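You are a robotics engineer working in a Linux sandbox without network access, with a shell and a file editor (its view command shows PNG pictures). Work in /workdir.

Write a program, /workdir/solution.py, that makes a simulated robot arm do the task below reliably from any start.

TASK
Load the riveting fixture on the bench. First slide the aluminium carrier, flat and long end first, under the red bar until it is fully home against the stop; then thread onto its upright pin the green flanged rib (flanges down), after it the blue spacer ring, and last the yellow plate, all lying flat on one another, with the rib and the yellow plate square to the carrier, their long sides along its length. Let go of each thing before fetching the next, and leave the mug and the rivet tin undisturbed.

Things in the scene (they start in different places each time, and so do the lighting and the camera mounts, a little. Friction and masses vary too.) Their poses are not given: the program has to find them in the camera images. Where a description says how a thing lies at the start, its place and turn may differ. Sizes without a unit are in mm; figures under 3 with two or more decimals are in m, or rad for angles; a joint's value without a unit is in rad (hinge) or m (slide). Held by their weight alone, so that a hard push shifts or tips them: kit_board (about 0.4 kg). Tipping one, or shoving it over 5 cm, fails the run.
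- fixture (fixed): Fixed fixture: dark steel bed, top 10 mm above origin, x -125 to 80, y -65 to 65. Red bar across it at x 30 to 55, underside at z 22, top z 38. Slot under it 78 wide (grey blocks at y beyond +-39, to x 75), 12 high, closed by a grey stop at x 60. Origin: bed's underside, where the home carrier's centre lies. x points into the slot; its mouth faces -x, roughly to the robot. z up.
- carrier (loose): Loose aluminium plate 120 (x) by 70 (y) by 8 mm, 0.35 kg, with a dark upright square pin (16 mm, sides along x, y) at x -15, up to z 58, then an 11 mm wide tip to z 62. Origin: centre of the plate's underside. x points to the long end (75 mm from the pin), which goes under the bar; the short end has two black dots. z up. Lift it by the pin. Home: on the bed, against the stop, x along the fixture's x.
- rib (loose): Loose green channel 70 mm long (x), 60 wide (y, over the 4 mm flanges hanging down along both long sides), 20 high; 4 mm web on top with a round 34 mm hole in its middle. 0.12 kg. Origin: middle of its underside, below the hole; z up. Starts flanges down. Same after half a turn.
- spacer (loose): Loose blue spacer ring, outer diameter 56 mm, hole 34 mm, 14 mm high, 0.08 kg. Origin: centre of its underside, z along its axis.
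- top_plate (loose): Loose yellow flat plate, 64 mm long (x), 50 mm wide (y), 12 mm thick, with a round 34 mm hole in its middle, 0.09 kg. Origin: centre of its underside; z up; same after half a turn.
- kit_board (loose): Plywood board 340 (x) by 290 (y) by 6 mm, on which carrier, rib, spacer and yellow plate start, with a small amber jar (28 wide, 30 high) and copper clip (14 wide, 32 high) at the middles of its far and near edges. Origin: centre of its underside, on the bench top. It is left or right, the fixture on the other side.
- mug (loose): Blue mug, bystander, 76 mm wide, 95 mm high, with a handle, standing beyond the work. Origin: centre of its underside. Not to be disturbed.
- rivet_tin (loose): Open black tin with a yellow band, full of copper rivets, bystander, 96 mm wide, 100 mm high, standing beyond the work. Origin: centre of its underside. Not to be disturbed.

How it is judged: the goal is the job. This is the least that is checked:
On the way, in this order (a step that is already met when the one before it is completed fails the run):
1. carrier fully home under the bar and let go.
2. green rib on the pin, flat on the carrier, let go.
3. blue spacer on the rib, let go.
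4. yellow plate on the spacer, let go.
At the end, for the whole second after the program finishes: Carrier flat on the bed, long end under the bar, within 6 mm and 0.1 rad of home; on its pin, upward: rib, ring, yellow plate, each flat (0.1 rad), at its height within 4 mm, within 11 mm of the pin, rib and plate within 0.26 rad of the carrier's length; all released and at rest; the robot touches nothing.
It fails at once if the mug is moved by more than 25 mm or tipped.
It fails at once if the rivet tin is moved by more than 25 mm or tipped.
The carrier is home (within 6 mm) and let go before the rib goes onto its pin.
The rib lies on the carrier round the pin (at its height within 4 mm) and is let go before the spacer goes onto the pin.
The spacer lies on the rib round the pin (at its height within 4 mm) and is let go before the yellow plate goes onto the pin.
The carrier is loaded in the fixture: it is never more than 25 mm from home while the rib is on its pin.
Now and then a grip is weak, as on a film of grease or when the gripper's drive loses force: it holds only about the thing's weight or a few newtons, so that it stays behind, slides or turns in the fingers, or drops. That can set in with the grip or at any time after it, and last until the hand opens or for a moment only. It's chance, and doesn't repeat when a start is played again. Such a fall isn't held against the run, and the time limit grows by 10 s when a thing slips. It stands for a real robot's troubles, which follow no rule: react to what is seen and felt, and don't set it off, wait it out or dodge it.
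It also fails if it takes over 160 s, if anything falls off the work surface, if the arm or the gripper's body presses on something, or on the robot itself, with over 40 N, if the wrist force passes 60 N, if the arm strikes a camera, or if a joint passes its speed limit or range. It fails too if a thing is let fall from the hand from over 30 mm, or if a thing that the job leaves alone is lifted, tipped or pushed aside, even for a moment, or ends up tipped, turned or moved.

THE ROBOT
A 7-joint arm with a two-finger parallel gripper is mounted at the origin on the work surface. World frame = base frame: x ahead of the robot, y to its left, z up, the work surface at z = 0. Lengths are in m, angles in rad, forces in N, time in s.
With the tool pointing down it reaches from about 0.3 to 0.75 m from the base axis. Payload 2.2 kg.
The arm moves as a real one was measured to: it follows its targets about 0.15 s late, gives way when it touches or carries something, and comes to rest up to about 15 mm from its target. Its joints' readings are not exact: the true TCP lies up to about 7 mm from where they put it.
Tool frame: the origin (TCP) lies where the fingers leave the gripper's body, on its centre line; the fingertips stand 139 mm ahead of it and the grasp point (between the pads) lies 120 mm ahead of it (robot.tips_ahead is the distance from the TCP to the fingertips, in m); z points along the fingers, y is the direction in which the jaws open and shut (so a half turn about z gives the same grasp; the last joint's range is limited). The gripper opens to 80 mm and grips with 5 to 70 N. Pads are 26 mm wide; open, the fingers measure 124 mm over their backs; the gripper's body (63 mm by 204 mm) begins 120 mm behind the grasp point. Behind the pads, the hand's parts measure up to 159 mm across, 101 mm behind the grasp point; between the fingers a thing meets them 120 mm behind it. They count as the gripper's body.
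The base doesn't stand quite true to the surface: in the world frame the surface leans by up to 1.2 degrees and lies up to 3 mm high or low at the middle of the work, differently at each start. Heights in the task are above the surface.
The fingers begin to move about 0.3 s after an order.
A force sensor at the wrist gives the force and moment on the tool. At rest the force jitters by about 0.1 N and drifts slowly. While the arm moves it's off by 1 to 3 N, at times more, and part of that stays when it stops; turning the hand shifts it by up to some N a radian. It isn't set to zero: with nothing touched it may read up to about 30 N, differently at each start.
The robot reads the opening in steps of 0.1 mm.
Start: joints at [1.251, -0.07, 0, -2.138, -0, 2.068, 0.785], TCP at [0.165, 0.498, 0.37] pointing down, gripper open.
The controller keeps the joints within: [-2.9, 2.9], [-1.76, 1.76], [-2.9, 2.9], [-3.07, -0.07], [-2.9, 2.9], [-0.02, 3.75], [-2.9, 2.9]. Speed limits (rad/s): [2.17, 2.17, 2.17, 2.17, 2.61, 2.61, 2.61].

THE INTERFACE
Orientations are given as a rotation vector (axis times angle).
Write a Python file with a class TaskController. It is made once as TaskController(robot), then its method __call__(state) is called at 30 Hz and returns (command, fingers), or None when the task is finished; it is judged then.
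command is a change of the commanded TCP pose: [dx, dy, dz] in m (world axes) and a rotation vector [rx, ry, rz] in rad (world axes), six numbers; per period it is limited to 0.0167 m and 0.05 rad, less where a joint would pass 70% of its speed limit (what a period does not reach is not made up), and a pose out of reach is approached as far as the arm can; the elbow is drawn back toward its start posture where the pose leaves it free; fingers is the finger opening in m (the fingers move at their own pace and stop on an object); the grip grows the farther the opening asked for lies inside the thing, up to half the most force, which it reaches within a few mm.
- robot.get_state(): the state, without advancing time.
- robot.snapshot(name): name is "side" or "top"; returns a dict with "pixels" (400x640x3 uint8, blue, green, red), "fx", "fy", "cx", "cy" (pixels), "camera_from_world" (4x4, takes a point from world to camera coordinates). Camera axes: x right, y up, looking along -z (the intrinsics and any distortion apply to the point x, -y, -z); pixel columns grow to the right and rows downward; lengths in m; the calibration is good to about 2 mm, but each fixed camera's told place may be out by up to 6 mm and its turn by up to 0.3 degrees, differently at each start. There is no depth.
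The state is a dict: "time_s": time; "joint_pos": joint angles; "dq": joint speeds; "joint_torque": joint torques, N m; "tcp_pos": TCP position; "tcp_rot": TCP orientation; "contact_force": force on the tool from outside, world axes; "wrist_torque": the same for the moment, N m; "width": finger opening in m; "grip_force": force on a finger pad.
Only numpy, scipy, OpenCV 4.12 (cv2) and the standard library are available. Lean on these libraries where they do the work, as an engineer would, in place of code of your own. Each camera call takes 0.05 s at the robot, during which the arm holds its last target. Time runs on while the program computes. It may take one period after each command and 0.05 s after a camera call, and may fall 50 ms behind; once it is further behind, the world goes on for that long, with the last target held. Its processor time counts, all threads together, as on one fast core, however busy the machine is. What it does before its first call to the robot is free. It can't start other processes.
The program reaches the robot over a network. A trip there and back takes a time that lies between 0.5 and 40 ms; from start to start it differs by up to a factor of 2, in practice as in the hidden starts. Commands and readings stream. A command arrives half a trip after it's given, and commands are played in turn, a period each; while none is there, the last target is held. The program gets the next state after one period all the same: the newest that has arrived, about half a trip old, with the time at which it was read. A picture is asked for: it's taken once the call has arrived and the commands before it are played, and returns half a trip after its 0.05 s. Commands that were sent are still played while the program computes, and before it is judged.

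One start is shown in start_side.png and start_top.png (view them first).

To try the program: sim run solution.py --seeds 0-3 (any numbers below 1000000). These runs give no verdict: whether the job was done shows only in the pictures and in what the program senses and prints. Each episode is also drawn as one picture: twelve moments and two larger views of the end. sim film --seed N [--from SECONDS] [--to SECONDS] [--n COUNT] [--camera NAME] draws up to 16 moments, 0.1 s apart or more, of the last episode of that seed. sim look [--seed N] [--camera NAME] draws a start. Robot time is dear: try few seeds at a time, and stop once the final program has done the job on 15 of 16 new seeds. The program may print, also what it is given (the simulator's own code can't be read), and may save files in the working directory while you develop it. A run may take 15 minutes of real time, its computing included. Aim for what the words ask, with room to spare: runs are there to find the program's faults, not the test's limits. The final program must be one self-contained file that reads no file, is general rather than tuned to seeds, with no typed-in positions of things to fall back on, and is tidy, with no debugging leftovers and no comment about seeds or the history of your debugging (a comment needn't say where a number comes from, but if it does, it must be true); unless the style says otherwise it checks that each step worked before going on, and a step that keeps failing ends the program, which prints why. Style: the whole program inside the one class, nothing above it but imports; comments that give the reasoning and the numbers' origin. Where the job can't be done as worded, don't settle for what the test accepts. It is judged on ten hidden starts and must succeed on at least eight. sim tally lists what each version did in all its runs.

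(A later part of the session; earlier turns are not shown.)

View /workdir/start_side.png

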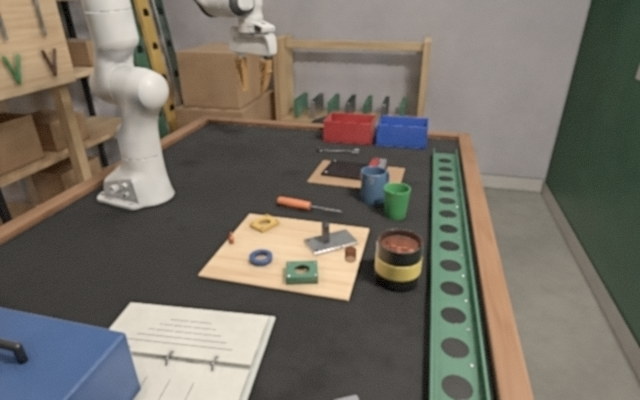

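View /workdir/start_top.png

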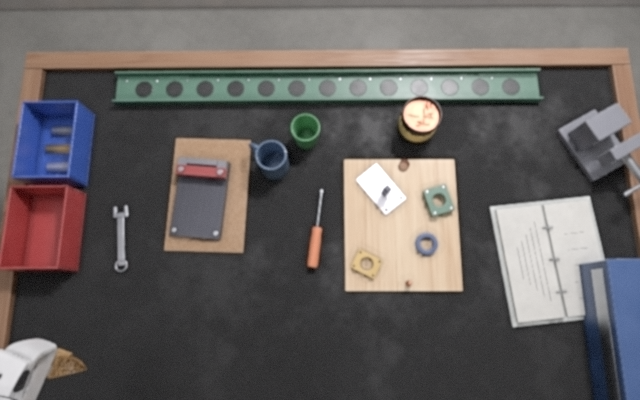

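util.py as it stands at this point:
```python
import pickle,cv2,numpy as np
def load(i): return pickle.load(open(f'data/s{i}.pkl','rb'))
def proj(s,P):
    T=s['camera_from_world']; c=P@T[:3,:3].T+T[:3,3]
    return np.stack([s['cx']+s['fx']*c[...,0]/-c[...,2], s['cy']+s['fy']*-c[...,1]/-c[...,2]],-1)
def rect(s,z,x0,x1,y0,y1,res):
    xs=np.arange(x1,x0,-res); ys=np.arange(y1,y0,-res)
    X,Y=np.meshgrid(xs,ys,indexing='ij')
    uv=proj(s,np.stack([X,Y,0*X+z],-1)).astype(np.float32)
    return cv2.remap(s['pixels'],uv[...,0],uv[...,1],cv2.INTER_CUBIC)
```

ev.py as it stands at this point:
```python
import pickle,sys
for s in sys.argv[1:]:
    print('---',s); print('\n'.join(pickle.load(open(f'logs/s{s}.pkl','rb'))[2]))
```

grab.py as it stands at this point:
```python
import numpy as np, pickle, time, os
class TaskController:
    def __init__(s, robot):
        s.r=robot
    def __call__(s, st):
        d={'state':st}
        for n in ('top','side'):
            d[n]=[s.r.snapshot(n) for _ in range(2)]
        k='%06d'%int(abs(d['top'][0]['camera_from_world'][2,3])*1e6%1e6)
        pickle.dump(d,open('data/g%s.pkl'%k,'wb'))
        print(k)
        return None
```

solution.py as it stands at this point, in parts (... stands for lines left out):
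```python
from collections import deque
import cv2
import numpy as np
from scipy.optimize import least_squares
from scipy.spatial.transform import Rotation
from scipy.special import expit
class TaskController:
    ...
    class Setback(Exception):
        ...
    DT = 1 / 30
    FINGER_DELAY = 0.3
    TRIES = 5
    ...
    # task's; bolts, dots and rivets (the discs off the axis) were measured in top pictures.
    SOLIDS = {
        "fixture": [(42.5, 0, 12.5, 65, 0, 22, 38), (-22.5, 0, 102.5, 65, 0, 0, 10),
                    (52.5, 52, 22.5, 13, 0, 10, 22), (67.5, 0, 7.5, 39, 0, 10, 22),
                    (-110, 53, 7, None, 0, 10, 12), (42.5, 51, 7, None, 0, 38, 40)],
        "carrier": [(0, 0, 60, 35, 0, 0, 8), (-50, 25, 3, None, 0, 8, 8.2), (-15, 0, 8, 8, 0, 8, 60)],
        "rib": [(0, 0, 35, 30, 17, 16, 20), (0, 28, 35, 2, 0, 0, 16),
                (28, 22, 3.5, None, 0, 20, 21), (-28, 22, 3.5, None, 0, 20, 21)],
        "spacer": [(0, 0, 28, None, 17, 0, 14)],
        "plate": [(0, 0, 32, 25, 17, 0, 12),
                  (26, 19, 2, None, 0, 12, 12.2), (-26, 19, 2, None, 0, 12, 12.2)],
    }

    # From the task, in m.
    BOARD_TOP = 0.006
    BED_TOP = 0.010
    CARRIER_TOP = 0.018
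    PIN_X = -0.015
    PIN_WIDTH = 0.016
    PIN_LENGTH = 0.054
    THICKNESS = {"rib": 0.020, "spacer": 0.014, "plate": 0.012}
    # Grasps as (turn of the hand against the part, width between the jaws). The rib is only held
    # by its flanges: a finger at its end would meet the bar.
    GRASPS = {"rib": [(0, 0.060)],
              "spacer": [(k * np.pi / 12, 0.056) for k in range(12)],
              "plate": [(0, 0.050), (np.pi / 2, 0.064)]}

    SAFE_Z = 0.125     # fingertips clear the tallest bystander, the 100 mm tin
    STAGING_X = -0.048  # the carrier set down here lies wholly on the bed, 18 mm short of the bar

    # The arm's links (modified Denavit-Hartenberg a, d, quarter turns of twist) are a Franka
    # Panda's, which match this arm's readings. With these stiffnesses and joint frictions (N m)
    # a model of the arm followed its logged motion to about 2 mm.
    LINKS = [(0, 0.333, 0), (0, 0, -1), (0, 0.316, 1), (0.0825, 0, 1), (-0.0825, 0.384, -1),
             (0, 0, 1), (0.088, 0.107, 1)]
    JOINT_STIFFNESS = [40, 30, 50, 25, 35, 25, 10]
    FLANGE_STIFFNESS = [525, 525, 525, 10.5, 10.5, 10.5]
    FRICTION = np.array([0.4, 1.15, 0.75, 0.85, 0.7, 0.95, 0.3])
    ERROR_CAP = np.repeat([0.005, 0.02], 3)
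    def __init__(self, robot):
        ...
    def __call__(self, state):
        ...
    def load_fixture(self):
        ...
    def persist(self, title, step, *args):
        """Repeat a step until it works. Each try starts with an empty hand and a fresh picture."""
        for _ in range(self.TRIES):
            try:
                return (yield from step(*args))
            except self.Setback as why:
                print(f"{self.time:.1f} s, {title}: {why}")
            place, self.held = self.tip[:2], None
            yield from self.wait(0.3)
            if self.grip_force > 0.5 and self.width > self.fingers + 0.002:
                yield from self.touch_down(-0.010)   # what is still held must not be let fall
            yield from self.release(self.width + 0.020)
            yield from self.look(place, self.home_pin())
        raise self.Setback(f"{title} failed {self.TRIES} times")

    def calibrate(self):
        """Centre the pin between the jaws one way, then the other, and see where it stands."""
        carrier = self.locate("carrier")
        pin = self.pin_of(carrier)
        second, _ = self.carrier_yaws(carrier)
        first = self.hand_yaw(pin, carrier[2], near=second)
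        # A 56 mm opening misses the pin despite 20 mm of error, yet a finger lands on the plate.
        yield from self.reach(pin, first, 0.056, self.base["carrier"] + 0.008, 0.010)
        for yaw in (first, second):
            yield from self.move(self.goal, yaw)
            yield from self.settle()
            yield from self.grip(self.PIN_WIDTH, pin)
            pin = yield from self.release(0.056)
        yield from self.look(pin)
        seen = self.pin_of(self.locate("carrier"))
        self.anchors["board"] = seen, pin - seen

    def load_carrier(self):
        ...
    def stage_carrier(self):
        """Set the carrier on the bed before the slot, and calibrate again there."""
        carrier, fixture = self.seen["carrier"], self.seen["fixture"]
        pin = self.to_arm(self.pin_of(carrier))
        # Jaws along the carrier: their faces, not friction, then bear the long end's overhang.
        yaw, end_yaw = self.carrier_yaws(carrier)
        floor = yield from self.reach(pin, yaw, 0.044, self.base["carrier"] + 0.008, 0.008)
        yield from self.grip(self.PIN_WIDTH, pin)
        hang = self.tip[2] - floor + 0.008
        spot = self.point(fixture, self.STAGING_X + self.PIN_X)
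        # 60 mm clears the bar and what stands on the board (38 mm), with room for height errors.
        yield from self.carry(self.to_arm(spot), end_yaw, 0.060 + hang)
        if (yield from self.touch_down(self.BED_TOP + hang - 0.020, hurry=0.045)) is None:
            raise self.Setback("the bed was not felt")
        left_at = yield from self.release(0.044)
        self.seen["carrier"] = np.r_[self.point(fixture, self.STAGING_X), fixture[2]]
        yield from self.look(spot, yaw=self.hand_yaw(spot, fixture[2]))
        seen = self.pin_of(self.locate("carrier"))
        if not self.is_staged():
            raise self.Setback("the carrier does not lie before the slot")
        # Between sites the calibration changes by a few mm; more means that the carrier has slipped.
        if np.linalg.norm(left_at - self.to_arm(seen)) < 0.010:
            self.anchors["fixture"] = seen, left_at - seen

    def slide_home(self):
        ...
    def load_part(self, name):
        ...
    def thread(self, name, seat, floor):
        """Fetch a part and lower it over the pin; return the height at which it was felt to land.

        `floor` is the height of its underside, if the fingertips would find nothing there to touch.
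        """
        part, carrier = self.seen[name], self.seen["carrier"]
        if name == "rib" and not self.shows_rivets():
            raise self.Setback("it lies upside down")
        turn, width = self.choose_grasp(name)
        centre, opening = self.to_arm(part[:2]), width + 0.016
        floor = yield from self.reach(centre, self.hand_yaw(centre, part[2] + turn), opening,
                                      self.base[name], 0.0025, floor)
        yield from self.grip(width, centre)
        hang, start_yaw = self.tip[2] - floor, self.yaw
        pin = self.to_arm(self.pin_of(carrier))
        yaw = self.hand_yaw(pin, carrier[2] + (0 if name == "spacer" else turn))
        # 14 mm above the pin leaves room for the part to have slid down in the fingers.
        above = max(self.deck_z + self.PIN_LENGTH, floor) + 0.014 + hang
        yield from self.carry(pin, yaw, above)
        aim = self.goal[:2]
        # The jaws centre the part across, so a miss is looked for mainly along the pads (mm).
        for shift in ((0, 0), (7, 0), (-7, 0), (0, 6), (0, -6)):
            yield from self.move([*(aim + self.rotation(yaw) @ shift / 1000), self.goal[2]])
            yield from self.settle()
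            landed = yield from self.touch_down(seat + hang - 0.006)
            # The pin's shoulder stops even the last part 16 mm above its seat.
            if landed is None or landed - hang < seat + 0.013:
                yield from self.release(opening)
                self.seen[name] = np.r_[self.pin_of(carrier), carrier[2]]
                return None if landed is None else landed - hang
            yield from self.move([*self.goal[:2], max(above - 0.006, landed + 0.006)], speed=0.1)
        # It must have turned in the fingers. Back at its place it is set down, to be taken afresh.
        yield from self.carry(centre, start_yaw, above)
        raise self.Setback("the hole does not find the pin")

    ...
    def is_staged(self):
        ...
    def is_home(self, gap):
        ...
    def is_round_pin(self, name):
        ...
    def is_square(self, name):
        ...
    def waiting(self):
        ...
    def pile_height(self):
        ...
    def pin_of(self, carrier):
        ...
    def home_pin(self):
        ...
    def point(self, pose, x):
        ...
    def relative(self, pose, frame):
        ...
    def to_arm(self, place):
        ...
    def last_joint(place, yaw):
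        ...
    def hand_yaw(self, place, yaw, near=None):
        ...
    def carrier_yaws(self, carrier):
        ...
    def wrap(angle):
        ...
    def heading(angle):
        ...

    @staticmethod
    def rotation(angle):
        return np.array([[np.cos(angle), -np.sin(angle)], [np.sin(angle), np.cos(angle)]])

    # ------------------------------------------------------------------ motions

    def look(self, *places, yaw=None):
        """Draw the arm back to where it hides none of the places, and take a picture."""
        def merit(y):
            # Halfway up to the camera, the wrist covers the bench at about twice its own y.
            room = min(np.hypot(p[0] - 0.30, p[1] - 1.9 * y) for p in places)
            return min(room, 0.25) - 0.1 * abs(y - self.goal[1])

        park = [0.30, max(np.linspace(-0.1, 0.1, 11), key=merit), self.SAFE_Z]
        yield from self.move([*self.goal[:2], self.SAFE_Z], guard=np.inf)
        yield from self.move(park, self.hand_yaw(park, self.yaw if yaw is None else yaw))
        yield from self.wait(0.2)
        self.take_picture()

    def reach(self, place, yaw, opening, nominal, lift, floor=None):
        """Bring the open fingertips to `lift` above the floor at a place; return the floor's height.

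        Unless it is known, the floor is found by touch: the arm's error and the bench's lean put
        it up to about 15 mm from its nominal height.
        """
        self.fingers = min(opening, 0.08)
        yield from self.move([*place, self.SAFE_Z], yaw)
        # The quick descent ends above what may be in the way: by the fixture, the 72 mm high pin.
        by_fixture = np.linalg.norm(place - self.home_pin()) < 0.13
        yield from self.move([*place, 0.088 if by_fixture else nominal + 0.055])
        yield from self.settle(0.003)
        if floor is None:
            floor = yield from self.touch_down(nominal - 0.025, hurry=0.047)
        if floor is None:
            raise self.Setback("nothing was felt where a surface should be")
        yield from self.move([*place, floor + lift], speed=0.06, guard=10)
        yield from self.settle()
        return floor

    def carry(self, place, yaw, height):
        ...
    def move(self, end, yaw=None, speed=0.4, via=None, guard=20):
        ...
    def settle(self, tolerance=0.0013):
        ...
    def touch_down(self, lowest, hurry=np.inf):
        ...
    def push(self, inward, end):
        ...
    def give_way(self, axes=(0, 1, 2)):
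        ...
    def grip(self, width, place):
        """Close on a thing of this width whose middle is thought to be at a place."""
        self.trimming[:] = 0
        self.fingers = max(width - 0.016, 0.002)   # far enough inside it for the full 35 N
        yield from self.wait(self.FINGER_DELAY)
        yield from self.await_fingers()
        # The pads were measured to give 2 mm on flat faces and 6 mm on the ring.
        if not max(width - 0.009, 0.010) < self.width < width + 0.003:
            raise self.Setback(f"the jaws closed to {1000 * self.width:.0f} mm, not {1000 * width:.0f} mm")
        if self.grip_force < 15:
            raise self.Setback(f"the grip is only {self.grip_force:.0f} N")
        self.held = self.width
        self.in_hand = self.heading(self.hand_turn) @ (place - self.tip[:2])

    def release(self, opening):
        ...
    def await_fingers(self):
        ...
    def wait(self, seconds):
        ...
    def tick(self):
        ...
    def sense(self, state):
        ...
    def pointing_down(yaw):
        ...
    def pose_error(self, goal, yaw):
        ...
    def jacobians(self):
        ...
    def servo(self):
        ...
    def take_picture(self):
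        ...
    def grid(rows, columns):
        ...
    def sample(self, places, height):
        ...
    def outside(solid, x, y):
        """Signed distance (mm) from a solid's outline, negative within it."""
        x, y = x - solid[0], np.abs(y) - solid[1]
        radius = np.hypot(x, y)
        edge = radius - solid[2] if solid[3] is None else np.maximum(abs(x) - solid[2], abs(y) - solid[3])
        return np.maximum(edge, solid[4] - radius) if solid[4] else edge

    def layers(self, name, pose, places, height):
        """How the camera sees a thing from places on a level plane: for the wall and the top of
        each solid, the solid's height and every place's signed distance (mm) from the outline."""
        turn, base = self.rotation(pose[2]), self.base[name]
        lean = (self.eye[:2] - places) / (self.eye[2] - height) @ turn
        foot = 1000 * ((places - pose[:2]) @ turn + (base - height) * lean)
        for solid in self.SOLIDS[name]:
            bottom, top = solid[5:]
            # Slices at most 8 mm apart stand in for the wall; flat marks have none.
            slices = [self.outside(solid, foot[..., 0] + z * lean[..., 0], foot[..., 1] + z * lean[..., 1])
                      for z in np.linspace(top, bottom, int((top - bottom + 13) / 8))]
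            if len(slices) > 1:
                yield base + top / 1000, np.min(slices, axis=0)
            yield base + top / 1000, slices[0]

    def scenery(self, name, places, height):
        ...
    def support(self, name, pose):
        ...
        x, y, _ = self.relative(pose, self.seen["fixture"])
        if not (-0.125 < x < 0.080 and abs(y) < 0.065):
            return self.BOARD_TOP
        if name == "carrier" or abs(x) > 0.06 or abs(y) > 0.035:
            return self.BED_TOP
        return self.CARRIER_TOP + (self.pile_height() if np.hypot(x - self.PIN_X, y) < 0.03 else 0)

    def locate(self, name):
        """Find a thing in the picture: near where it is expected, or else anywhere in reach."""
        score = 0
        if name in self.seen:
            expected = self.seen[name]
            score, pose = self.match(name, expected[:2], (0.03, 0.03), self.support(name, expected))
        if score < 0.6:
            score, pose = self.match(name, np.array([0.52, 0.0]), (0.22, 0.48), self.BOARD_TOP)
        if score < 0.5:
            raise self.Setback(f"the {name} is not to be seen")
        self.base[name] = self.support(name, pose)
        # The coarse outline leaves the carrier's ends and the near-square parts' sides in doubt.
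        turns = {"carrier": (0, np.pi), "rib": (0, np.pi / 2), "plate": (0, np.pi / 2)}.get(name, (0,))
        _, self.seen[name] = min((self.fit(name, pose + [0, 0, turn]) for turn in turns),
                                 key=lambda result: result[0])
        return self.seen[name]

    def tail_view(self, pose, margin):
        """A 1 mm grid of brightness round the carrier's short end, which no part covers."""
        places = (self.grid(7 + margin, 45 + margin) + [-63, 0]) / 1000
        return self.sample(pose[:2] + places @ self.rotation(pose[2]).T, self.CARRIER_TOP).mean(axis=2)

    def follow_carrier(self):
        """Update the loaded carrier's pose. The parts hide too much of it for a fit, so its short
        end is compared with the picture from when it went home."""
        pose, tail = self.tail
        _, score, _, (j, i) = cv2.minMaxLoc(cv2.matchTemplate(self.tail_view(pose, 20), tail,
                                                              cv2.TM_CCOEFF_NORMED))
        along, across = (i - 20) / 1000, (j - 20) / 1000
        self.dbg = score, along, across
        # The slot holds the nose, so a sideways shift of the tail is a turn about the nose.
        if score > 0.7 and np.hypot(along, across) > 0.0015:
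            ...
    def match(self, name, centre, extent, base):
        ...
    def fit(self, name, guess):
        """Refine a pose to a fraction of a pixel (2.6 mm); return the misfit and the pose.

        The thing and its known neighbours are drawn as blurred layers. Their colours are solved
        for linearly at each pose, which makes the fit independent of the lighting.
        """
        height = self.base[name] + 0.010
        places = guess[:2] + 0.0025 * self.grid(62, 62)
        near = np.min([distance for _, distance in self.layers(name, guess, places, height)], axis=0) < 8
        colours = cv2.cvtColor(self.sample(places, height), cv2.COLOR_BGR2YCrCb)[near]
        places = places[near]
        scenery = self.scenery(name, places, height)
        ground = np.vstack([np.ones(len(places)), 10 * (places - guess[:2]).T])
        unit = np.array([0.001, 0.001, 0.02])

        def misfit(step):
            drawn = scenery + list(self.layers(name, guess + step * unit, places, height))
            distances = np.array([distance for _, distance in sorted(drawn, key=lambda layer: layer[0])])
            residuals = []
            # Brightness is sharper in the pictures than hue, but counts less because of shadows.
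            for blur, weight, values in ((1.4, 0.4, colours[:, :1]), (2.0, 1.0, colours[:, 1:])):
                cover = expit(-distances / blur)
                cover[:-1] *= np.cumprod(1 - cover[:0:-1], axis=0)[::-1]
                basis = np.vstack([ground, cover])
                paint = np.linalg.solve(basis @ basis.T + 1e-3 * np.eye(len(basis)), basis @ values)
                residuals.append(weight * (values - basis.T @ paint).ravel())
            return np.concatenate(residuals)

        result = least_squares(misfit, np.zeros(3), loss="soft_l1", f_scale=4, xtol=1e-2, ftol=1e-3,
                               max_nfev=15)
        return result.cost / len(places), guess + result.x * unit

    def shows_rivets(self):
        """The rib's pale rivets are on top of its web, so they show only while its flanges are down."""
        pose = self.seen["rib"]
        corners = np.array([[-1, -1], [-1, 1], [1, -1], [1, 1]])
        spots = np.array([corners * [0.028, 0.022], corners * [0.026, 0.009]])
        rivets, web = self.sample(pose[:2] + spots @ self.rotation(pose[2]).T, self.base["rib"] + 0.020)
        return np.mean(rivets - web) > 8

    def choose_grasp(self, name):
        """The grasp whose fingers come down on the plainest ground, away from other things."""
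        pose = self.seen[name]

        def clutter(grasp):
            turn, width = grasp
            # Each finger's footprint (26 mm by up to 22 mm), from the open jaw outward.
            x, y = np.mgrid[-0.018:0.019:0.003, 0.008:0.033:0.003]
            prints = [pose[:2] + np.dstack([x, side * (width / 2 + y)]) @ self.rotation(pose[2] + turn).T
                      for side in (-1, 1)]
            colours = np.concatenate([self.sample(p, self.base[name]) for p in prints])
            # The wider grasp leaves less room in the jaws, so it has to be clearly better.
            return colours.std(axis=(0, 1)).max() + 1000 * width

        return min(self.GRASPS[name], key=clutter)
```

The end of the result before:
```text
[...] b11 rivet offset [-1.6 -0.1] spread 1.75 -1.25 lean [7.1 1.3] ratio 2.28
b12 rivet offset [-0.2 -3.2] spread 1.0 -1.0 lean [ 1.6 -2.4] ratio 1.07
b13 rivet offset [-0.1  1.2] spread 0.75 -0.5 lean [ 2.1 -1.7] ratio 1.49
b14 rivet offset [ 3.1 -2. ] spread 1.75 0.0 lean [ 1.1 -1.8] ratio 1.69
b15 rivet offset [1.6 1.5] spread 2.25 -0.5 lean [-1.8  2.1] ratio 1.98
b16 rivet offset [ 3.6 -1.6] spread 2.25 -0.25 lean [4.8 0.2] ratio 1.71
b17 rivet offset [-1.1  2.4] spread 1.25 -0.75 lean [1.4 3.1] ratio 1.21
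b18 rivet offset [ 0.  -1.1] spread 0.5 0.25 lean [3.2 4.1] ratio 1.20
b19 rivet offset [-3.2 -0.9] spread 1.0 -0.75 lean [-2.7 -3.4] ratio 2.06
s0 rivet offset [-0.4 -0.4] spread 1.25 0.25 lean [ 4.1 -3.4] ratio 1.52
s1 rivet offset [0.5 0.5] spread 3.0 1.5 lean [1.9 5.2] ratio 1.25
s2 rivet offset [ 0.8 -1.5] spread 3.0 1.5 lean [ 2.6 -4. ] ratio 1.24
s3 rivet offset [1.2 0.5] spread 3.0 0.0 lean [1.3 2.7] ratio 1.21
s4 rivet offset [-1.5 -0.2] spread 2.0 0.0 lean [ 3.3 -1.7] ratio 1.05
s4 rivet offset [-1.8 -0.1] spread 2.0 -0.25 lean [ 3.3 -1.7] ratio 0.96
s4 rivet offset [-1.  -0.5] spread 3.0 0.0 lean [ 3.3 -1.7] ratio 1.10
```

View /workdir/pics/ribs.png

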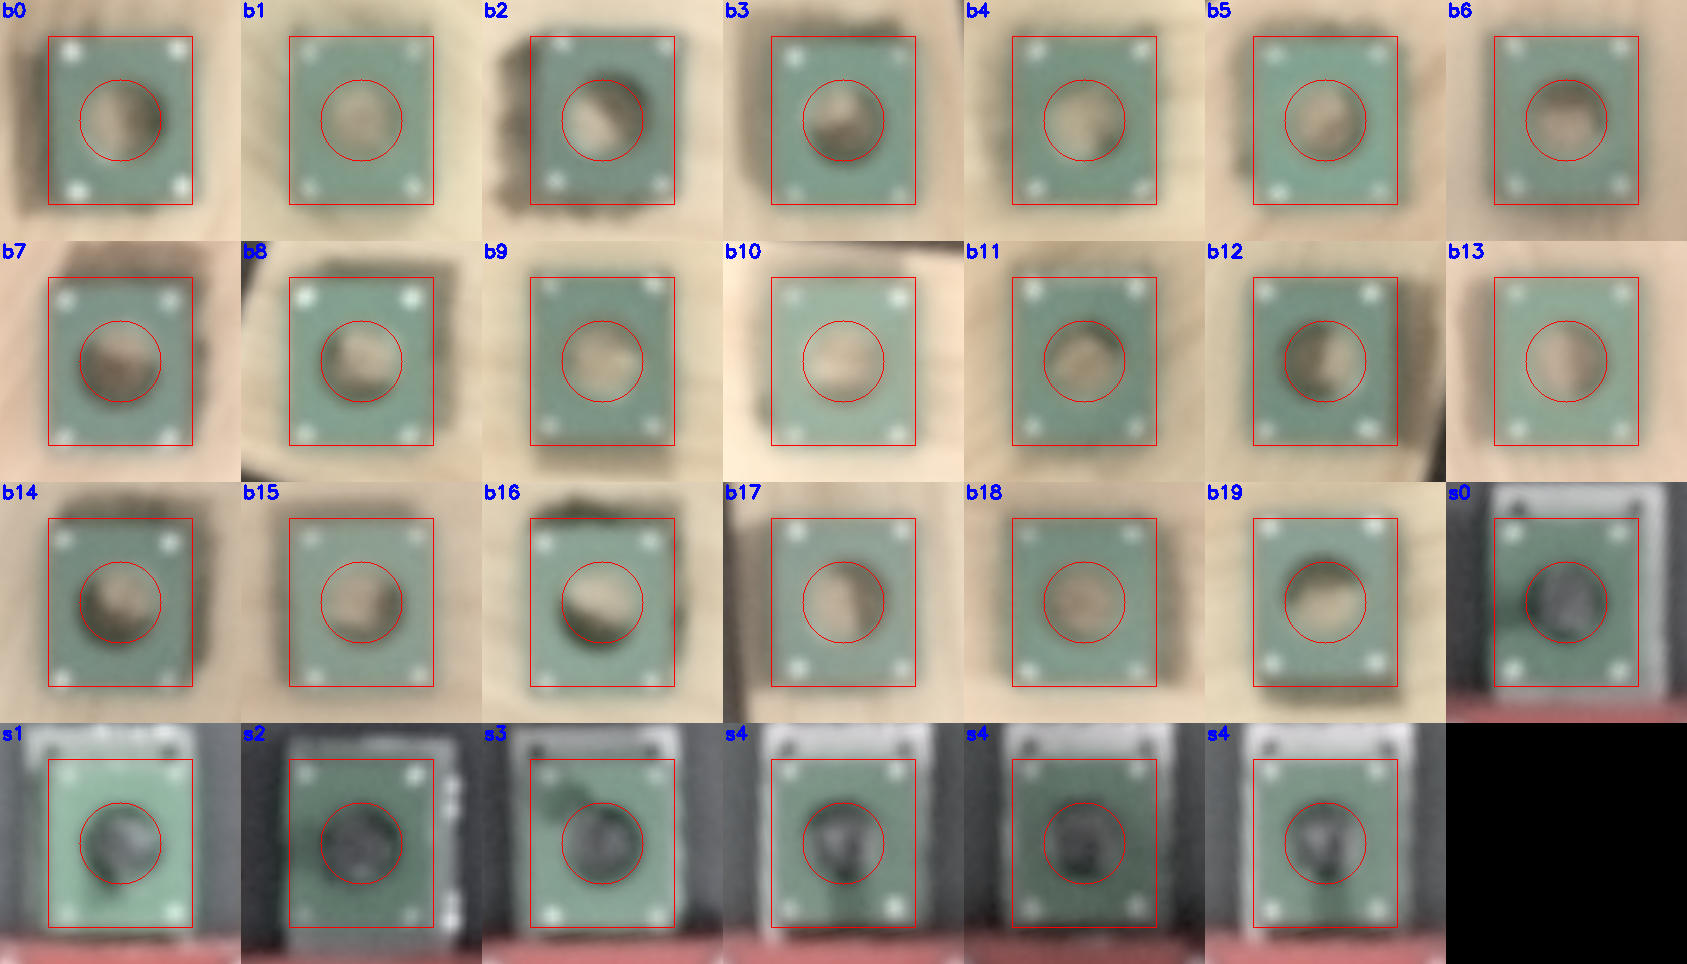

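```bash
cd /workdir; python3 - <<'E'
s=open('solution.py').read()
def rep(a,b):
    global s
    assert s.count(a)==1,(a,s.count(a)); s=s.replace(a,b)
rep('''        near = np.min([distance for _, distance in self.layers(name, guess, places, height)], axis=0) < 8
        colours = cv2.cvtColor(self.sample(places, height), cv2.COLOR_BGR2YCrCb)[near]
        places = places[near]
''','''        outline = np.min([distance for _, distance in self.layers(name, guess, places, height)], axis=0)
        near = outline < 9
        colours = cv2.cvtColor(self.sample(places, height), cv2.COLOR_BGR2YCrCb)[near] - [0, 0.5, 0.5]
        places, outline = places[near], outline[near]
        # Shadows would pull the outline by some mm. So colour is taken relative to the ground's
        # hue, which a shadow keeps, and brightness counts mainly inside, where the marks are.
        brightness = colours[:, :1]
        hue = colours[:, 1:] - brightness * np.median((colours[:, 1:] / (brightness + 1))[outline > 5], axis=0)
        trust = np.where(outline < -self.IN, self.WI, self.WO)
''')
rep('''            # Brightness is sharper in the pictures than hue, but counts less because of shadows.
            for blur, weight, values in ((1.4, 0.4, colours[:, :1]), (2.0, 1.0, colours[:, 1:])):''','''            # Brightness is sharper in the pictures than hue.
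            for blur, weight, values in ((1.4, trust, trust[:, None] * brightness), (2.0, 1, hue)):''')
rep("basis = np.vstack([ground, cover])","basis = weight * np.vstack([ground, cover])")
rep("residuals.append(weight * (values - basis.T @ paint).ravel())","residuals.append((values - basis.T @ paint).ravel())")
rep("1e-3 * np.eye","1e-4 * np.eye")
rep("    TRIES = 5\n","    TRIES = 5\n    IN=3; WI=.5; WO=.1\n")
rep("(28, 22, 3.5, None, 0, 20, 21), (-28, 22, 3.5, None, 0, 20, 21)","(28.5, 22, 3.5, None, 0, 20, 21), (-28.5, 22, 3.5, None, 0, 20, 21)")
open('solution.py','w').write(s)
E
cat > t6.py <<'E'
from util import *; import time,sys
from solution import TaskController as T
from multiprocessing import Pool
cv2.setNumThreads(1); np.set_printoptions(precision=2,suppress=True,linewidth=200)
class R:
    def snapshot(s,n): return s.s
MARK={'rib':([(a*28.5,b*22) for a in(-1,1) for b in(-1,1)],.021,1),'plate':([(a*26,b*19) for a in(-1,1) for b in(-1,1)],.012,-1),'carrier':([(-50,25),(-50,-25)],.008,-1),'fixture':([(-110,53),(-110,-53)],.012,1)}
def marks(c,n):
    p=c.seen[n]; pts,z,sg=MARK[n]; P=[]
    for m in pts:
        im=c.sample(p[:2]+(c.grid(60,60)*.00025+np.array(m)/1e3)@c.rotation(p[2]).T,c.base[n]+z).mean(2)*sg
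        sc=2 if n=='fixture' else 1
        d=cv2.GaussianBlur(im,(0,0),4*sc)-cv2.GaussianBlur(im,(0,0),8*sc); w=d[44:77,44:77]; P.append((np.array(np.unravel_index(w.argmax(),w.shape))-16)/4)
    return np.mean(P,0)
def cases():
    for i in range(20):
        r=R(); r.s=load(i)['top'][0]; c=T(r); c.take_picture()
        for n in T.SOLIDS: c.locate(n)
        for n in T.SOLIDS: yield 'b',n,c
    for s in (0,1,2,3,4):
        L,S,E=pickle.load(open(f'logs/s{s}.pkl','rb'))
        for k,(t,sh,seen,stack) in enumerate(S):
          n=['rib','spacer','plate'][len(stack)]
          if k>1:
            r=R(); r.s=sh; c=T(r); c.take_picture(); c.seen=dict(seen); c.base=dict(fixture=0,carrier=.01,rib=.006,spacer=.006,plate=.006); c.stack=stack
            for m,z in zip(['rib','spacer','plate'],(.018,.038,.052)):
                if np.linalg.norm(seen[m][:2]-seen['fixture'][:2])<.03: c.base[m]=z
            if k in(2,3): c.locate('carrier'); yield 's','carrier',c
            elif c.base[n]>.01: c.locate(n); c.seen[n]=c.fit(n,np.r_[c.seen[n][:2],seen['carrier'][2]])[1]; yield 's',n,c
def ev(par):
    for k,v in par.items(): setattr(T,k,v)
    o={}
    for w,n,c in cases():
        if n=='spacer': continue
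        p=c.seen[n]; ratio=c.fit(n,p+[0,0,np.pi if n=='carrier' else np.pi/2])[0]/c.fit(n,p)[0] if n!='fixture' else 9
        o.setdefault(w+n,[]).append([*marks(c,n),ratio])
    return str(par)+''.join(f'\n   {k:9s} mean {np.mean(v,0)[:2]} sd {np.std(v,0)[:2]} max {np.abs(v).max(0)[:2]} minratio {np.min(v,0)[2]:.2f}' for k,v in o.items())
for r in Pool(4).imap(ev,eval(sys.argv[1])): print(r)
E
OMP_NUM_THREADS=1 python3 t6.py "[dict(IN=3,WI=a,WO=b) for a,b in((.4,.4),(.5,.1),(1,.1),(.5,.2))]"
```

```text
{'IN': 3, 'WI': 0.4, 'WO': 0.4}
   bfixture  mean [-0.74  0.01] sd [1.67 1.63] max [3.75 3.38] minratio 9.00
   bcarrier  mean [0.36 0.19] sd [0.92 0.63] max [1.62 1.12] minratio 1.58
   brib      mean [0.04 0.13] sd [1.49 1.44] max [2.75 3.  ] minratio 1.17
   bplate    mean [ 0.71 -0.1 ] sd [0.8  1.12] max [2.94 2.62] minratio 1.53
   scarrier  mean [ 0.19 -0.16] sd [0.19 0.31] max [0.5  0.62] minratio 1.29
   srib      mean [-0.37 -0.39] sd [0.96 0.47] max [1.75 0.94] minratio 0.92
   splate    mean [ 0.   -0.17] sd [0.81 0.32] max [1.12 0.62] minratio 2.40
{'IN': 3, 'WI': 0.5, 'WO': 0.1}
   bfixture  mean [-0.69  0.01] sd [1.55 1.35] max [3.62 3.12] minratio 9.00
   bcarrier  mean [0.62 0.23] sd [1.09 0.85] max [1.88 1.62] minratio 1.62
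   brib      mean [-0.07  0.05] sd [0.5  0.63] max [1.06 1.38] minratio 2.14
   bplate    mean [ 0.62 -0.07] sd [0.77 1.01] max [2.5  2.31] minratio 2.46
   scarrier  mean [0.64 0.05] sd [0.57 0.49] max [1.38 1.12] minratio 1.45
   srib      mean [ 0.76 -0.08] sd [0.54 0.22] max [1.88 0.38] minratio 1.24
   splate    mean [-0.2  -0.11] sd [0.31 0.18] max [0.5  0.31] minratio 3.31
{'IN': 3, 'WI': 1, 'WO': 0.1}
   bfixture  mean [-0.59  0.03] sd [1.66 1.29] max [3.5  2.88] minratio 9.00
   bcarrier  mean [0.8  0.33] sd [1.32 1.2 ] max [2.5  2.88] minratio 1.57
   brib      mean [-0.08  0.01] sd [0.4  0.36] max [1.   0.69] minratio 2.28
   bplate    mean [ 0.57 -0.15] sd [0.79 0.99] max [2.38 2.38] minratio 2.85
   scarrier  mean [0.82 0.29] sd [0.83 0.72] max [2.25 1.5 ] minratio 1.40
   srib      mean [ 0.69 -0.07] sd [0.41 0.2 ] max [1.44 0.38] minratio 1.12
   splate    mean [-0.23 -0.11] sd [0.24 0.16] max [0.5  0.31] minratio 3.69
{'IN': 3, 'WI': 0.5, 'WO': 0.2}
   bfixture  mean [-0.69  0.04] sd [1.56 1.46] max [3.62 3.12] minratio 9.00
   bcarrier  mean [0.54 0.23] sd [1.04 0.76] max [1.75 1.62] minratio 1.63
   brib      mean [-0.05  0.1 ] sd [0.76 0.9 ] max [1.38 2.25] minratio 1.62
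   bplate    mean [ 0.61 -0.08] sd [0.77 1.02] max [2.5  2.38] minratio 1.99
   scarrier  mean [ 0.44 -0.06] sd [0.32 0.32] max [0.88 0.62] minratio 1.38
   srib      mean [ 0.44 -0.17] sd [0.54 0.31] max [1.56 0.5 ] minratio 1.07
   splate    mean [-0.06 -0.17] sd [0.59 0.18] max [0.81 0.38] minratio 2.96
```

```bash
cd /workdir; python3 - <<'E'
s=open('solution.py').read()
def rep(a,b):
    global s
    assert s.count(a)==1,(a,s.count(a)); s=s.replace(a,b)
rep('''        trust = np.where(outline < -self.IN, self.WI, self.WO)
''','''        x, y = 1000 * ((places - guess[:2]) @ self.rotation(guess[2])).T
        trust = np.full(len(places), self.WO)
        for top, distance in self.layers(name, guess, places, height, marks=True):
            trust[(distance < self.IN) & (outline < -1)] = self.WI
''')
rep("def layers(self, name, pose, places, height):","def layers(self, name, pose, places, height, marks=False):")
rep("            bottom, top = solid[5:]\n","            if marks and not (solid[3] is None and solid[1]): continue\n            bottom, top = solid[5:]\n")
open('solution.py','w').write(s)
E
sed -i "s/sc=2 if n=='fixture' else 1/sc=4 if n=='fixture' else 1/; s/GaussianBlur(im,(0,0),8\*sc)/GaussianBlur(im,(0,0),8*sc)*(n!='fixture')/" t6.py
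OMP_NUM_THREADS=1 python3 t6.py "[dict(IN=i,WI=a,WO=b) for i,a,b in((5,1,.1),(5,1,.2),(7,1,.15),(5,.7,.15))]"
```

```text
{'IN': 5, 'WI': 1, 'WO': 0.1}
   bfixture  mean [-0.47  0.23] sd [0.66 0.74] max [1.75 1.62] minratio 9.00
   bcarrier  mean [0.13 0.04] sd [0.37 0.24] max [0.75 0.75] minratio 1.06
   brib      mean [-0.1  -0.03] sd [0.46 0.39] max [1.44 0.69] minratio 1.95
   bplate    mean [ 0.55 -0.07] sd [0.65 1.12] max [2.12 3.31] minratio 2.19
   scarrier  mean [0.44 0.04] sd [0.85 1.16] max [2.5 3. ] minratio 0.91
   srib      mean [ 0.57 -0.07] sd [0.35 0.1 ] max [1.06 0.19] minratio 1.18
   splate    mean [-0.27  0.03] sd [0.19 0.2 ] max [0.5  0.31] minratio 2.69
{'IN': 5, 'WI': 1, 'WO': 0.2}
   bfixture  mean [-0.53  0.21] sd [0.75 0.72] max [1.88 1.62] minratio 9.00
   bcarrier  mean [0.2  0.09] sd [0.51 0.3 ] max [1.   0.75] minratio 1.25
   brib      mean [-0.09  0.03] sd [0.63 0.62] max [1.81 1.69] minratio 1.53
   bplate    mean [ 0.54 -0.06] sd [0.61 1.03] max [2.19 3.  ] minratio 1.93
   scarrier  mean [ 0.11 -0.09] sd [0.16 0.22] max [0.38 0.38] minratio 1.14
   srib      mean [ 0.42 -0.08] sd [0.34 0.19] max [1.   0.38] minratio 1.13
   splate    mean [-0.16 -0.06] sd [0.47 0.18] max [0.69 0.25] minratio 2.60
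{'IN': 7, 'WI': 1, 'WO': 0.15}
   bfixture  mean [-0.43  0.17] sd [0.64 0.66] max [1.5 1.5] minratio 9.00
   bcarrier  mean [0.16 0.04] sd [0.4  0.26] max [0.88 0.62] minratio 1.03
   brib      mean [-0.07  0.04] sd [0.53 0.52] max [1.75 1.38] minratio 1.75
   bplate    mean [ 0.55 -0.07] sd [0.65 1.09] max [2.19 3.19] minratio 2.04
   scarrier  mean [ 0.1  -0.07] sd [0.22 0.23] max [0.5  0.38] minratio 0.99
   srib      mean [ 0.57 -0.08] sd [0.39 0.17] max [1.19 0.38] minratio 1.18
   splate    mean [-0.17 -0.08] sd [0.36 0.13] max [0.62 0.19] minratio 2.82
{'IN': 5, 'WI': 0.7, 'WO': 0.15}
   bfixture  mean [-0.5  0.2] sd [0.77 0.75] max [2.   1.62] minratio 9.00
   bcarrier  mean [0.22 0.08] sd [0.54 0.31] max [1.   0.75] minratio 1.30
   brib      mean [-0.09  0.03] sd [0.6  0.62] max [1.62 1.5 ] minratio 1.73
   bplate    mean [0.58 0.  ] sd [0.66 1.15] max [2.25 3.19] minratio 2.03
   scarrier  mean [ 0.11 -0.07] sd [0.16 0.23] max [0.38 0.38] minratio 1.16
   srib      mean [ 0.47 -0.08] sd [0.4  0.19] max [1.25 0.38] minratio 1.19
   splate    mean [-0.17 -0.05] sd [0.38 0.18] max [0.56 0.25] minratio 2.66
```

```bash
cd /workdir; python3 - <<'E'
s=open('solution.py').read()
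def rep(a,b):
    global s
    assert s.count(a)==1,(a,s.count(a)); s=s.replace(a,b)
def span(a,b,new):
    global s
    i=s.index(a); j=s.index(b,i); s=s[:i]+new+s[j:]
rep("    IN=3; WI=.5; WO=.1\n","")
rep("def layers(self, name, pose, places, height, marks=False):","def layers(self, name, pose, places, height):")
rep("            if marks and not (solid[3] is None and solid[1]): continue\n","")
span("        x, y = 1000 * ((places - guess","        scenery = self.scenery",'''        trust = np.full(len(places), 0.15)
        for mark, radius, z in self.marks(name, guess):
            mark = self.eye[:2] + (mark - self.eye[:2]) * (self.eye[2] - height) / (self.eye[2] - z)
            trust[(np.linalg.norm(places - mark, axis=1) < radius + 0.006) & (outline < -1)] = 1
''')
rep("brightness counts mainly inside, where the marks are.","brightness counts mainly round the marks.")
span("    def shows_rivets","    def choose_grasp",'''    def marks(self, name, pose):
        """Place, radius and height of each of a thing's bolts, dots or rivets."""
        return [(pose[:2] + self.rotation(pose[2]) @ [x, side * y] / 1000, radius / 1000,
                 self.base[name] + top / 1000)
                for x, y, radius, width, _, _, top in self.SOLIDS[name] if width is None and y
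                for side in (-1, 1)]

    def contrast(self, name, pose):
        """By how many grey levels the marks stand out: the rib's are pale, the others' dark."""
        ring = 0.005 * self.heading(np.arange(8) * np.pi / 4).T
        steps = []
        for mark, _, z in self.marks(name, pose):
            grey = self.sample(np.vstack([mark, mark + ring])[None], z)[0].mean(axis=1)
            steps.append(grey[0] - np.median(grey[1:]))
        return np.mean(steps) * (1 if name == "rib" else -1)

''')
open('solution.py','w').write(s)
t=open('t6.py').read()
t=t[:t.index('def ev(par)')]+'''
o={}; tiles=[]
for w,n,c in cases():
    if n in('spacer','plate') or (n=='fixture' and len(tiles)<0):
        p=c.seen[n]; G=c.grid(80,80)*.0005; im=c.sample(p[:2]+G@c.rotation(p[2]).T,c.base[n]+.013).astype(np.uint8)
        cv2.circle(im,(80,80),34,(0,0,255))
        cv2.circle(im,(80,80),56,(0,0,255)) if n=='spacer' else cv2.rectangle(im,(30,16),(130,144),(0,0,255)); tiles.append(im)
    if n in('spacer','fixture'): continue
    a=c.fit(n,c.seen[n]); b=c.fit(n,c.seen[n]+[0,0,np.pi if n=='carrier' else np.pi/2])
    m=c.match(n,c.seen[n][:2],(.03,.03),c.base[n])[1]
    o.setdefault(w+n,[]).append([c.contrast(n,a[1]),c.contrast(n,b[1]),b[0]/a[0],abs(c.wrap(2*(m[2]-a[1][2]))/2)])
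np.set_printoptions(precision=1)
for k,v in o.items(): print(k); print(np.array(v).T)
tiles+=[tiles[0]*0]*(-len(tiles)%11)
cv2.imwrite('pics/ribs.png',np.vstack([np.hstack(tiles[i:i+11]) for i in range(0,len(tiles),11)]))
'''
open('t7.py','w').write(t)
E
OMP_NUM_THREADS=1 python3 t7.py
```

View /workdir/pics/ribs.png

```text
bcarrier
[[43.1 39.4 40.6 39.3 36.7 33.1 41.2 43.1 45.5 31.2 33.4 31.5 48.2 37.7 42.  38.7 44.3 38.7 41.4 39.3]
 [-0.7 -2.  -0.1 -1.4 -0.4 -1.1 -1.  -0.1 -0.9 -0.8 -1.5 -0.2 -1.  -0.4  0.6  0.1 -0.2 -0.1 -0.7 -0.5]
 [ 1.9  2.9  1.1  1.8  3.3  1.9  1.9  1.7  2.3  2.1  2.2  3.   1.5  2.7  1.6  2.   1.8  1.8  2.5  1.8]
 [ 0.   0.1  0.1  0.   0.1  0.   0.1  0.1  0.   0.   0.1  0.1  0.1  0.   0.   0.1  0.   0.1  0.   0.1]]
brib
[[ 51.7  26.5  32.5  24.9  34.2  28.8  28.3  39.1  43.3  28.6  27.2  34.8  36.   26.9  39.6  27.5  29.   35.1  28.7  39. ]
 [-10.1  -3.3 -12.1  -5.2  -4.7  -4.3  -7.7 -11.6  -8.1  -5.4  -9.5  -2.1  -3.4  -4.4 -10.9  -2.2  -8.7  -4.7  -4.6 -11.1]
 [  2.3   2.9   1.7   2.    2.3   2.5   2.6   2.2   2.6   2.5   2.6   2.6   1.9   3.    1.9   2.6   2.    2.1   2.2   2.3]
 [  0.1   0.    0.1   0.1   0.1   0.1   0.    0.    0.    0.    0.1   0.    0.    0.1   0.    0.    0.1   0.1   0.    0.1]]
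bplate
[[20.4 19.7 18.4 18.1 17.9 21.3 23.5 14.  18.9 19.5 19.4 20.7 13.2 19.2 14.3 18.3 18.8 19.  21.2 15.1]
 [13.8  2.4  5.2  1.7  3.4  2.7  9.5 12.9  5.   9.4  3.8 -4.7  8.6  3.7  6.   0.8  2.3  8.   4.4 12.5]
 [ 2.7  2.6  2.1  2.1  2.2  2.7  2.7  2.2  2.7  2.9  3.3  3.3  2.1  2.9  2.7  2.4  2.6  3.5  3.2  2.6]
 [ 0.   0.   0.   0.1  0.   0.1  0.1  0.   0.   0.   0.   0.1  0.1  0.1  0.   0.1  0.1  0.1  0.1  0. ]]
scarrier
[[45.4 45.  46.4 39.3 48.3 43.8 47.1 44.7 46.6 44.4]
 [-0.2 -1.5  1.1 -0.1  0.1 -0.3  0.1 -1.7  0.3 -0.1]
 [ 2.5  2.   1.6  1.2  1.7  1.4  1.2  1.1  1.7  1.6]
 [ 0.1  0.1  0.1  0.1  0.1  0.1  0.1  0.1  0.1  0.1]]
srib
[[40.2 25.5 33.7 33.4 36.8 33.5 36.6]
 [ 5.5 -1.1  2.3  2.3  8.  15.3 -0.5]
 [ 2.4  2.1  1.7  1.4  1.4  1.1  1.5]
 [ 0.1  0.1  0.1  0.1  0.1  0.1  0.1]]
splate
[[21.5 22.3 24.5 18.4]
 [-0.1  5.9 -8.5  3.5]
 [ 4.5  2.8  4.5  2.8]
 [ 0.1  0.1  0.1  0.1]]
```

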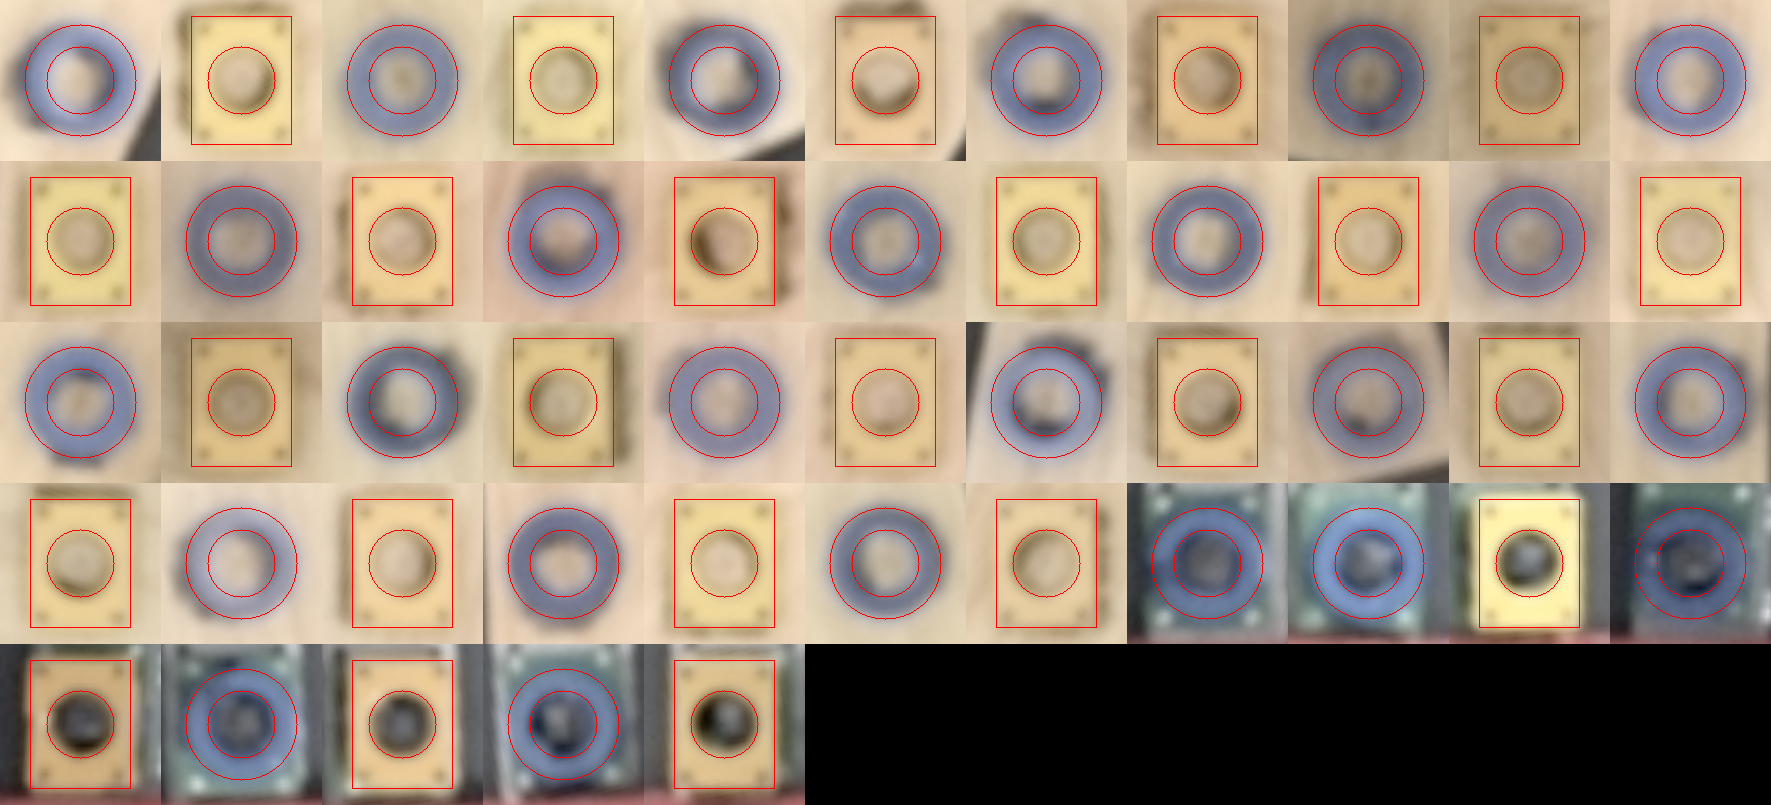

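```bash
cd /workdir; python3 - <<'E'
s=open('solution.py').read()
def rep(a,b):
    global s
    assert s.count(a)==1,(a,s.count(a)); s=s.replace(a,b)
def span(a,b,new):
    global s
    i=s.index(a); j=s.index(b,i); s=s[:i]+new+s[j:]
span("    def locate(self","    def tail_view",'''    def locate(self, name):
        """Find a thing in the picture: near where it is expected, or else anywhere in reach.

        True matches were seen to score 0.67 or more. Other grey things can score as much as the
        carrier, so that must also show its dots, which stood out by 30 grey levels or more.
        """
        searches = [(np.array([0.52, 0.0]), (0.22, 0.48), self.BOARD_TOP, 0.5)]
        if name in self.seen:
            searches.insert(0, (self.seen[name][:2], (0.03, 0.03), self.support(name, self.seen[name]), 0.6))
        for centre, extent, base, least in searches:
            score, pose = self.match(name, centre, extent, base)
            if score < least:
                continue
            self.base[name] = self.support(name, pose)
            # The outline leaves the carrier's ends in doubt, and nearly so the other parts' sides.
            other = {"carrier": np.pi, "rib": np.pi / 2, "plate": np.pi / 2}.get(name)
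            fits = [self.fit(name, pose)]
            if other:
                fits.append(self.fit(name, pose + [0, 0, other]))
                fits.sort(key=lambda fit: fit[0] / (5 + max(self.contrast(name, fit[1]), 0)))
            pose = fits[0][1]
            if name != "carrier" or self.contrast(name, pose) > 8:
                self.seen[name] = pose
                return pose
        raise self.Setback(f"the {name} is not to be seen")

''')
rep('''        if name == "rib" and not self.shows_rivets():
            raise self.Setback("it lies upside down")''','''        if name == "rib" and self.contrast(name, part) < 6:
            raise self.Setback("its rivets do not show, so it is not lying flanges down")''')
rep("if self.grip_force < 15:","if self.grip_force < 10:")
rep('''            yield from self.look(place, self.home_pin())''','''            yield from self.look(place, self.home_pin())''')
span("    def look(self","    def reach(self",'''    def look(self, *places, yaw=0.0):
        """Draw the arm back to where it hides none of the places, and take a picture."""
        def merit(y):
            # Halfway up to the camera, the wrist covers the bench at about twice its own y.
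            room = min(np.hypot(p[0] - self.PARK_X, p[1] - 1.9 * y) for p in places)
            return min(room, 0.25) - 0.1 * abs(y - self.goal[1])

        if self.goal[0] != self.PARK_X:
            park = [self.PARK_X, max(np.linspace(-0.1, 0.1, 11), key=merit), self.SAFE_Z]
            yield from self.move([*self.goal[:2], self.SAFE_Z], guard=np.inf)
            yield from self.move(park, self.hand_yaw(park, yaw))
        yield from self.wait(0.2)
        self.take_picture()

''')
rep("        yield from self.look(pin)\n","        yield from self.look(pin, yaw=second)\n")
rep("yield from self.look(spot, yaw=self.hand_yaw(spot, fixture[2]))","yield from self.look(spot)")
rep("    STAGING_X =","    PARK_X = 0.295     # drawn back this far, the arm leaves the work in the top camera's view\n    STAGING_X =")
open('solution.py','w').write(s)
E
cat > grab.py <<'E'
import pickle
class TaskController:
    def __init__(s, robot): s.r=robot
    def __call__(s, st):
        d={'top':[s.r.snapshot('top')]}
        k='%06d'%int(abs(d['top'][0]['camera_from_world'][2,3])*1e6%1e6)
        pickle.dump(d,open('data/g%s.pkl'%k,'wb')); print(k)
E
sim run grab.py --seeds 20-59 > grab.log; grep -E "^seed|^    [0-9]" grab.log | paste - - | awk '{gsub(":","",$2); system("mv data/g"$NF".pkl data/s"$2".pkl")}'
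cat > t8.py <<'E'
from util import *; import time,sys
from solution import TaskController as T
from multiprocessing import Pool
cv2.setNumThreads(1); np.set_printoptions(precision=2,suppress=True,linewidth=200)
class R:
    def snapshot(s,n): return s.s
def one(i):
    r=R(); r.s=load(i)['top'][0]; c=T(r); c.take_picture(); o=[]
    for n in T.SOLIDS: c.locate(n)
    im=rect(r.s,.015,.26,.82,-.52,.52,.0035)
    for n,col in zip(T.SOLIDS,[(0,0,255),(255,0,255),(0,255,0),(255,0,0),(0,255,255)]):
        p=c.seen[n]; q=lambda a:(int((.52-a[1])/.0035),int((.82-a[0])/.0035))
        cv2.line(im,q(p),q(c.point(p,.05)),col,2)
        o.append(c.match(n,np.array([.52,0]),(.22,.48),.006)[0])
    img=c.image.copy(); f=c.seen['fixture']; u=proj(r.s,np.r_[c.point(f,-.02),.02]).astype(int); cv2.circle(c.image,tuple(map(int,u)),55,(70,70,70),-1)
    ru=c.match('fixture',np.array([.52,0]),(.22,.48),.006); c.image=img
    cv2.putText(im,str(i),(2,14),0,.5,(255,255,255))
    return im,o+[ru[0]]+[c.contrast(n,c.seen[n]) for n in('carrier','rib','plate')],np.array([c.seen[n] for n in T.SOLIDS])
res=Pool(4).map(one,range(60)); o=np.array([r[1] for r in res]); print(o.min(0),o.max(0),o.argmin(0),sep='\n')
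P=np.array([r[2] for r in res]); print(P.min(0),P.max(0),np.abs(P[:,0,1]).min(),np.hypot(P[...,0],P[...,1]).max(0),sep='\n')
cv2.imwrite('pics/all.png',np.vstack([np.hstack([r[0] for r in res[i:i+6]]) for i in range(0,60,6)]))
L=pickle.load(open('logs/s3.pkl','rb'))[0]; print(L[:,23:30].min(0),L[:,23:30].max(0))
E
OMP_NUM_THREADS=1 python3 t8.py
```

View /workdir/pics/all.png

```text
multiprocessing.pool.RemoteTraceback: 
"""
Traceback (most recent call last):
  File "/workdir/t8.py", line 9, in one
    for n in T.SOLIDS: c.locate(n)
                       ~~~~~~~~^^^
  File "/workdir/solution.py", line 663, in locate
    raise self.Setback(f"the {name} is not to be seen")
solution.TaskController.Setback: the rib is not to be seen
"""

The above exception was the direct cause of the following exception:

Traceback (most recent call last):
  File "/workdir/t8.py", line 19, in <module>
    res=Pool(4).map(one,range(60)); o=np.array([r[1] for r in res]); print(o.min(0),o.max(0),o.argmin(0),sep='\n')
solution.TaskController.Setback: the rib is not to be seen
```

```text
The path /workdir/pics/all.png does not exist. Please provide a valid path.
```

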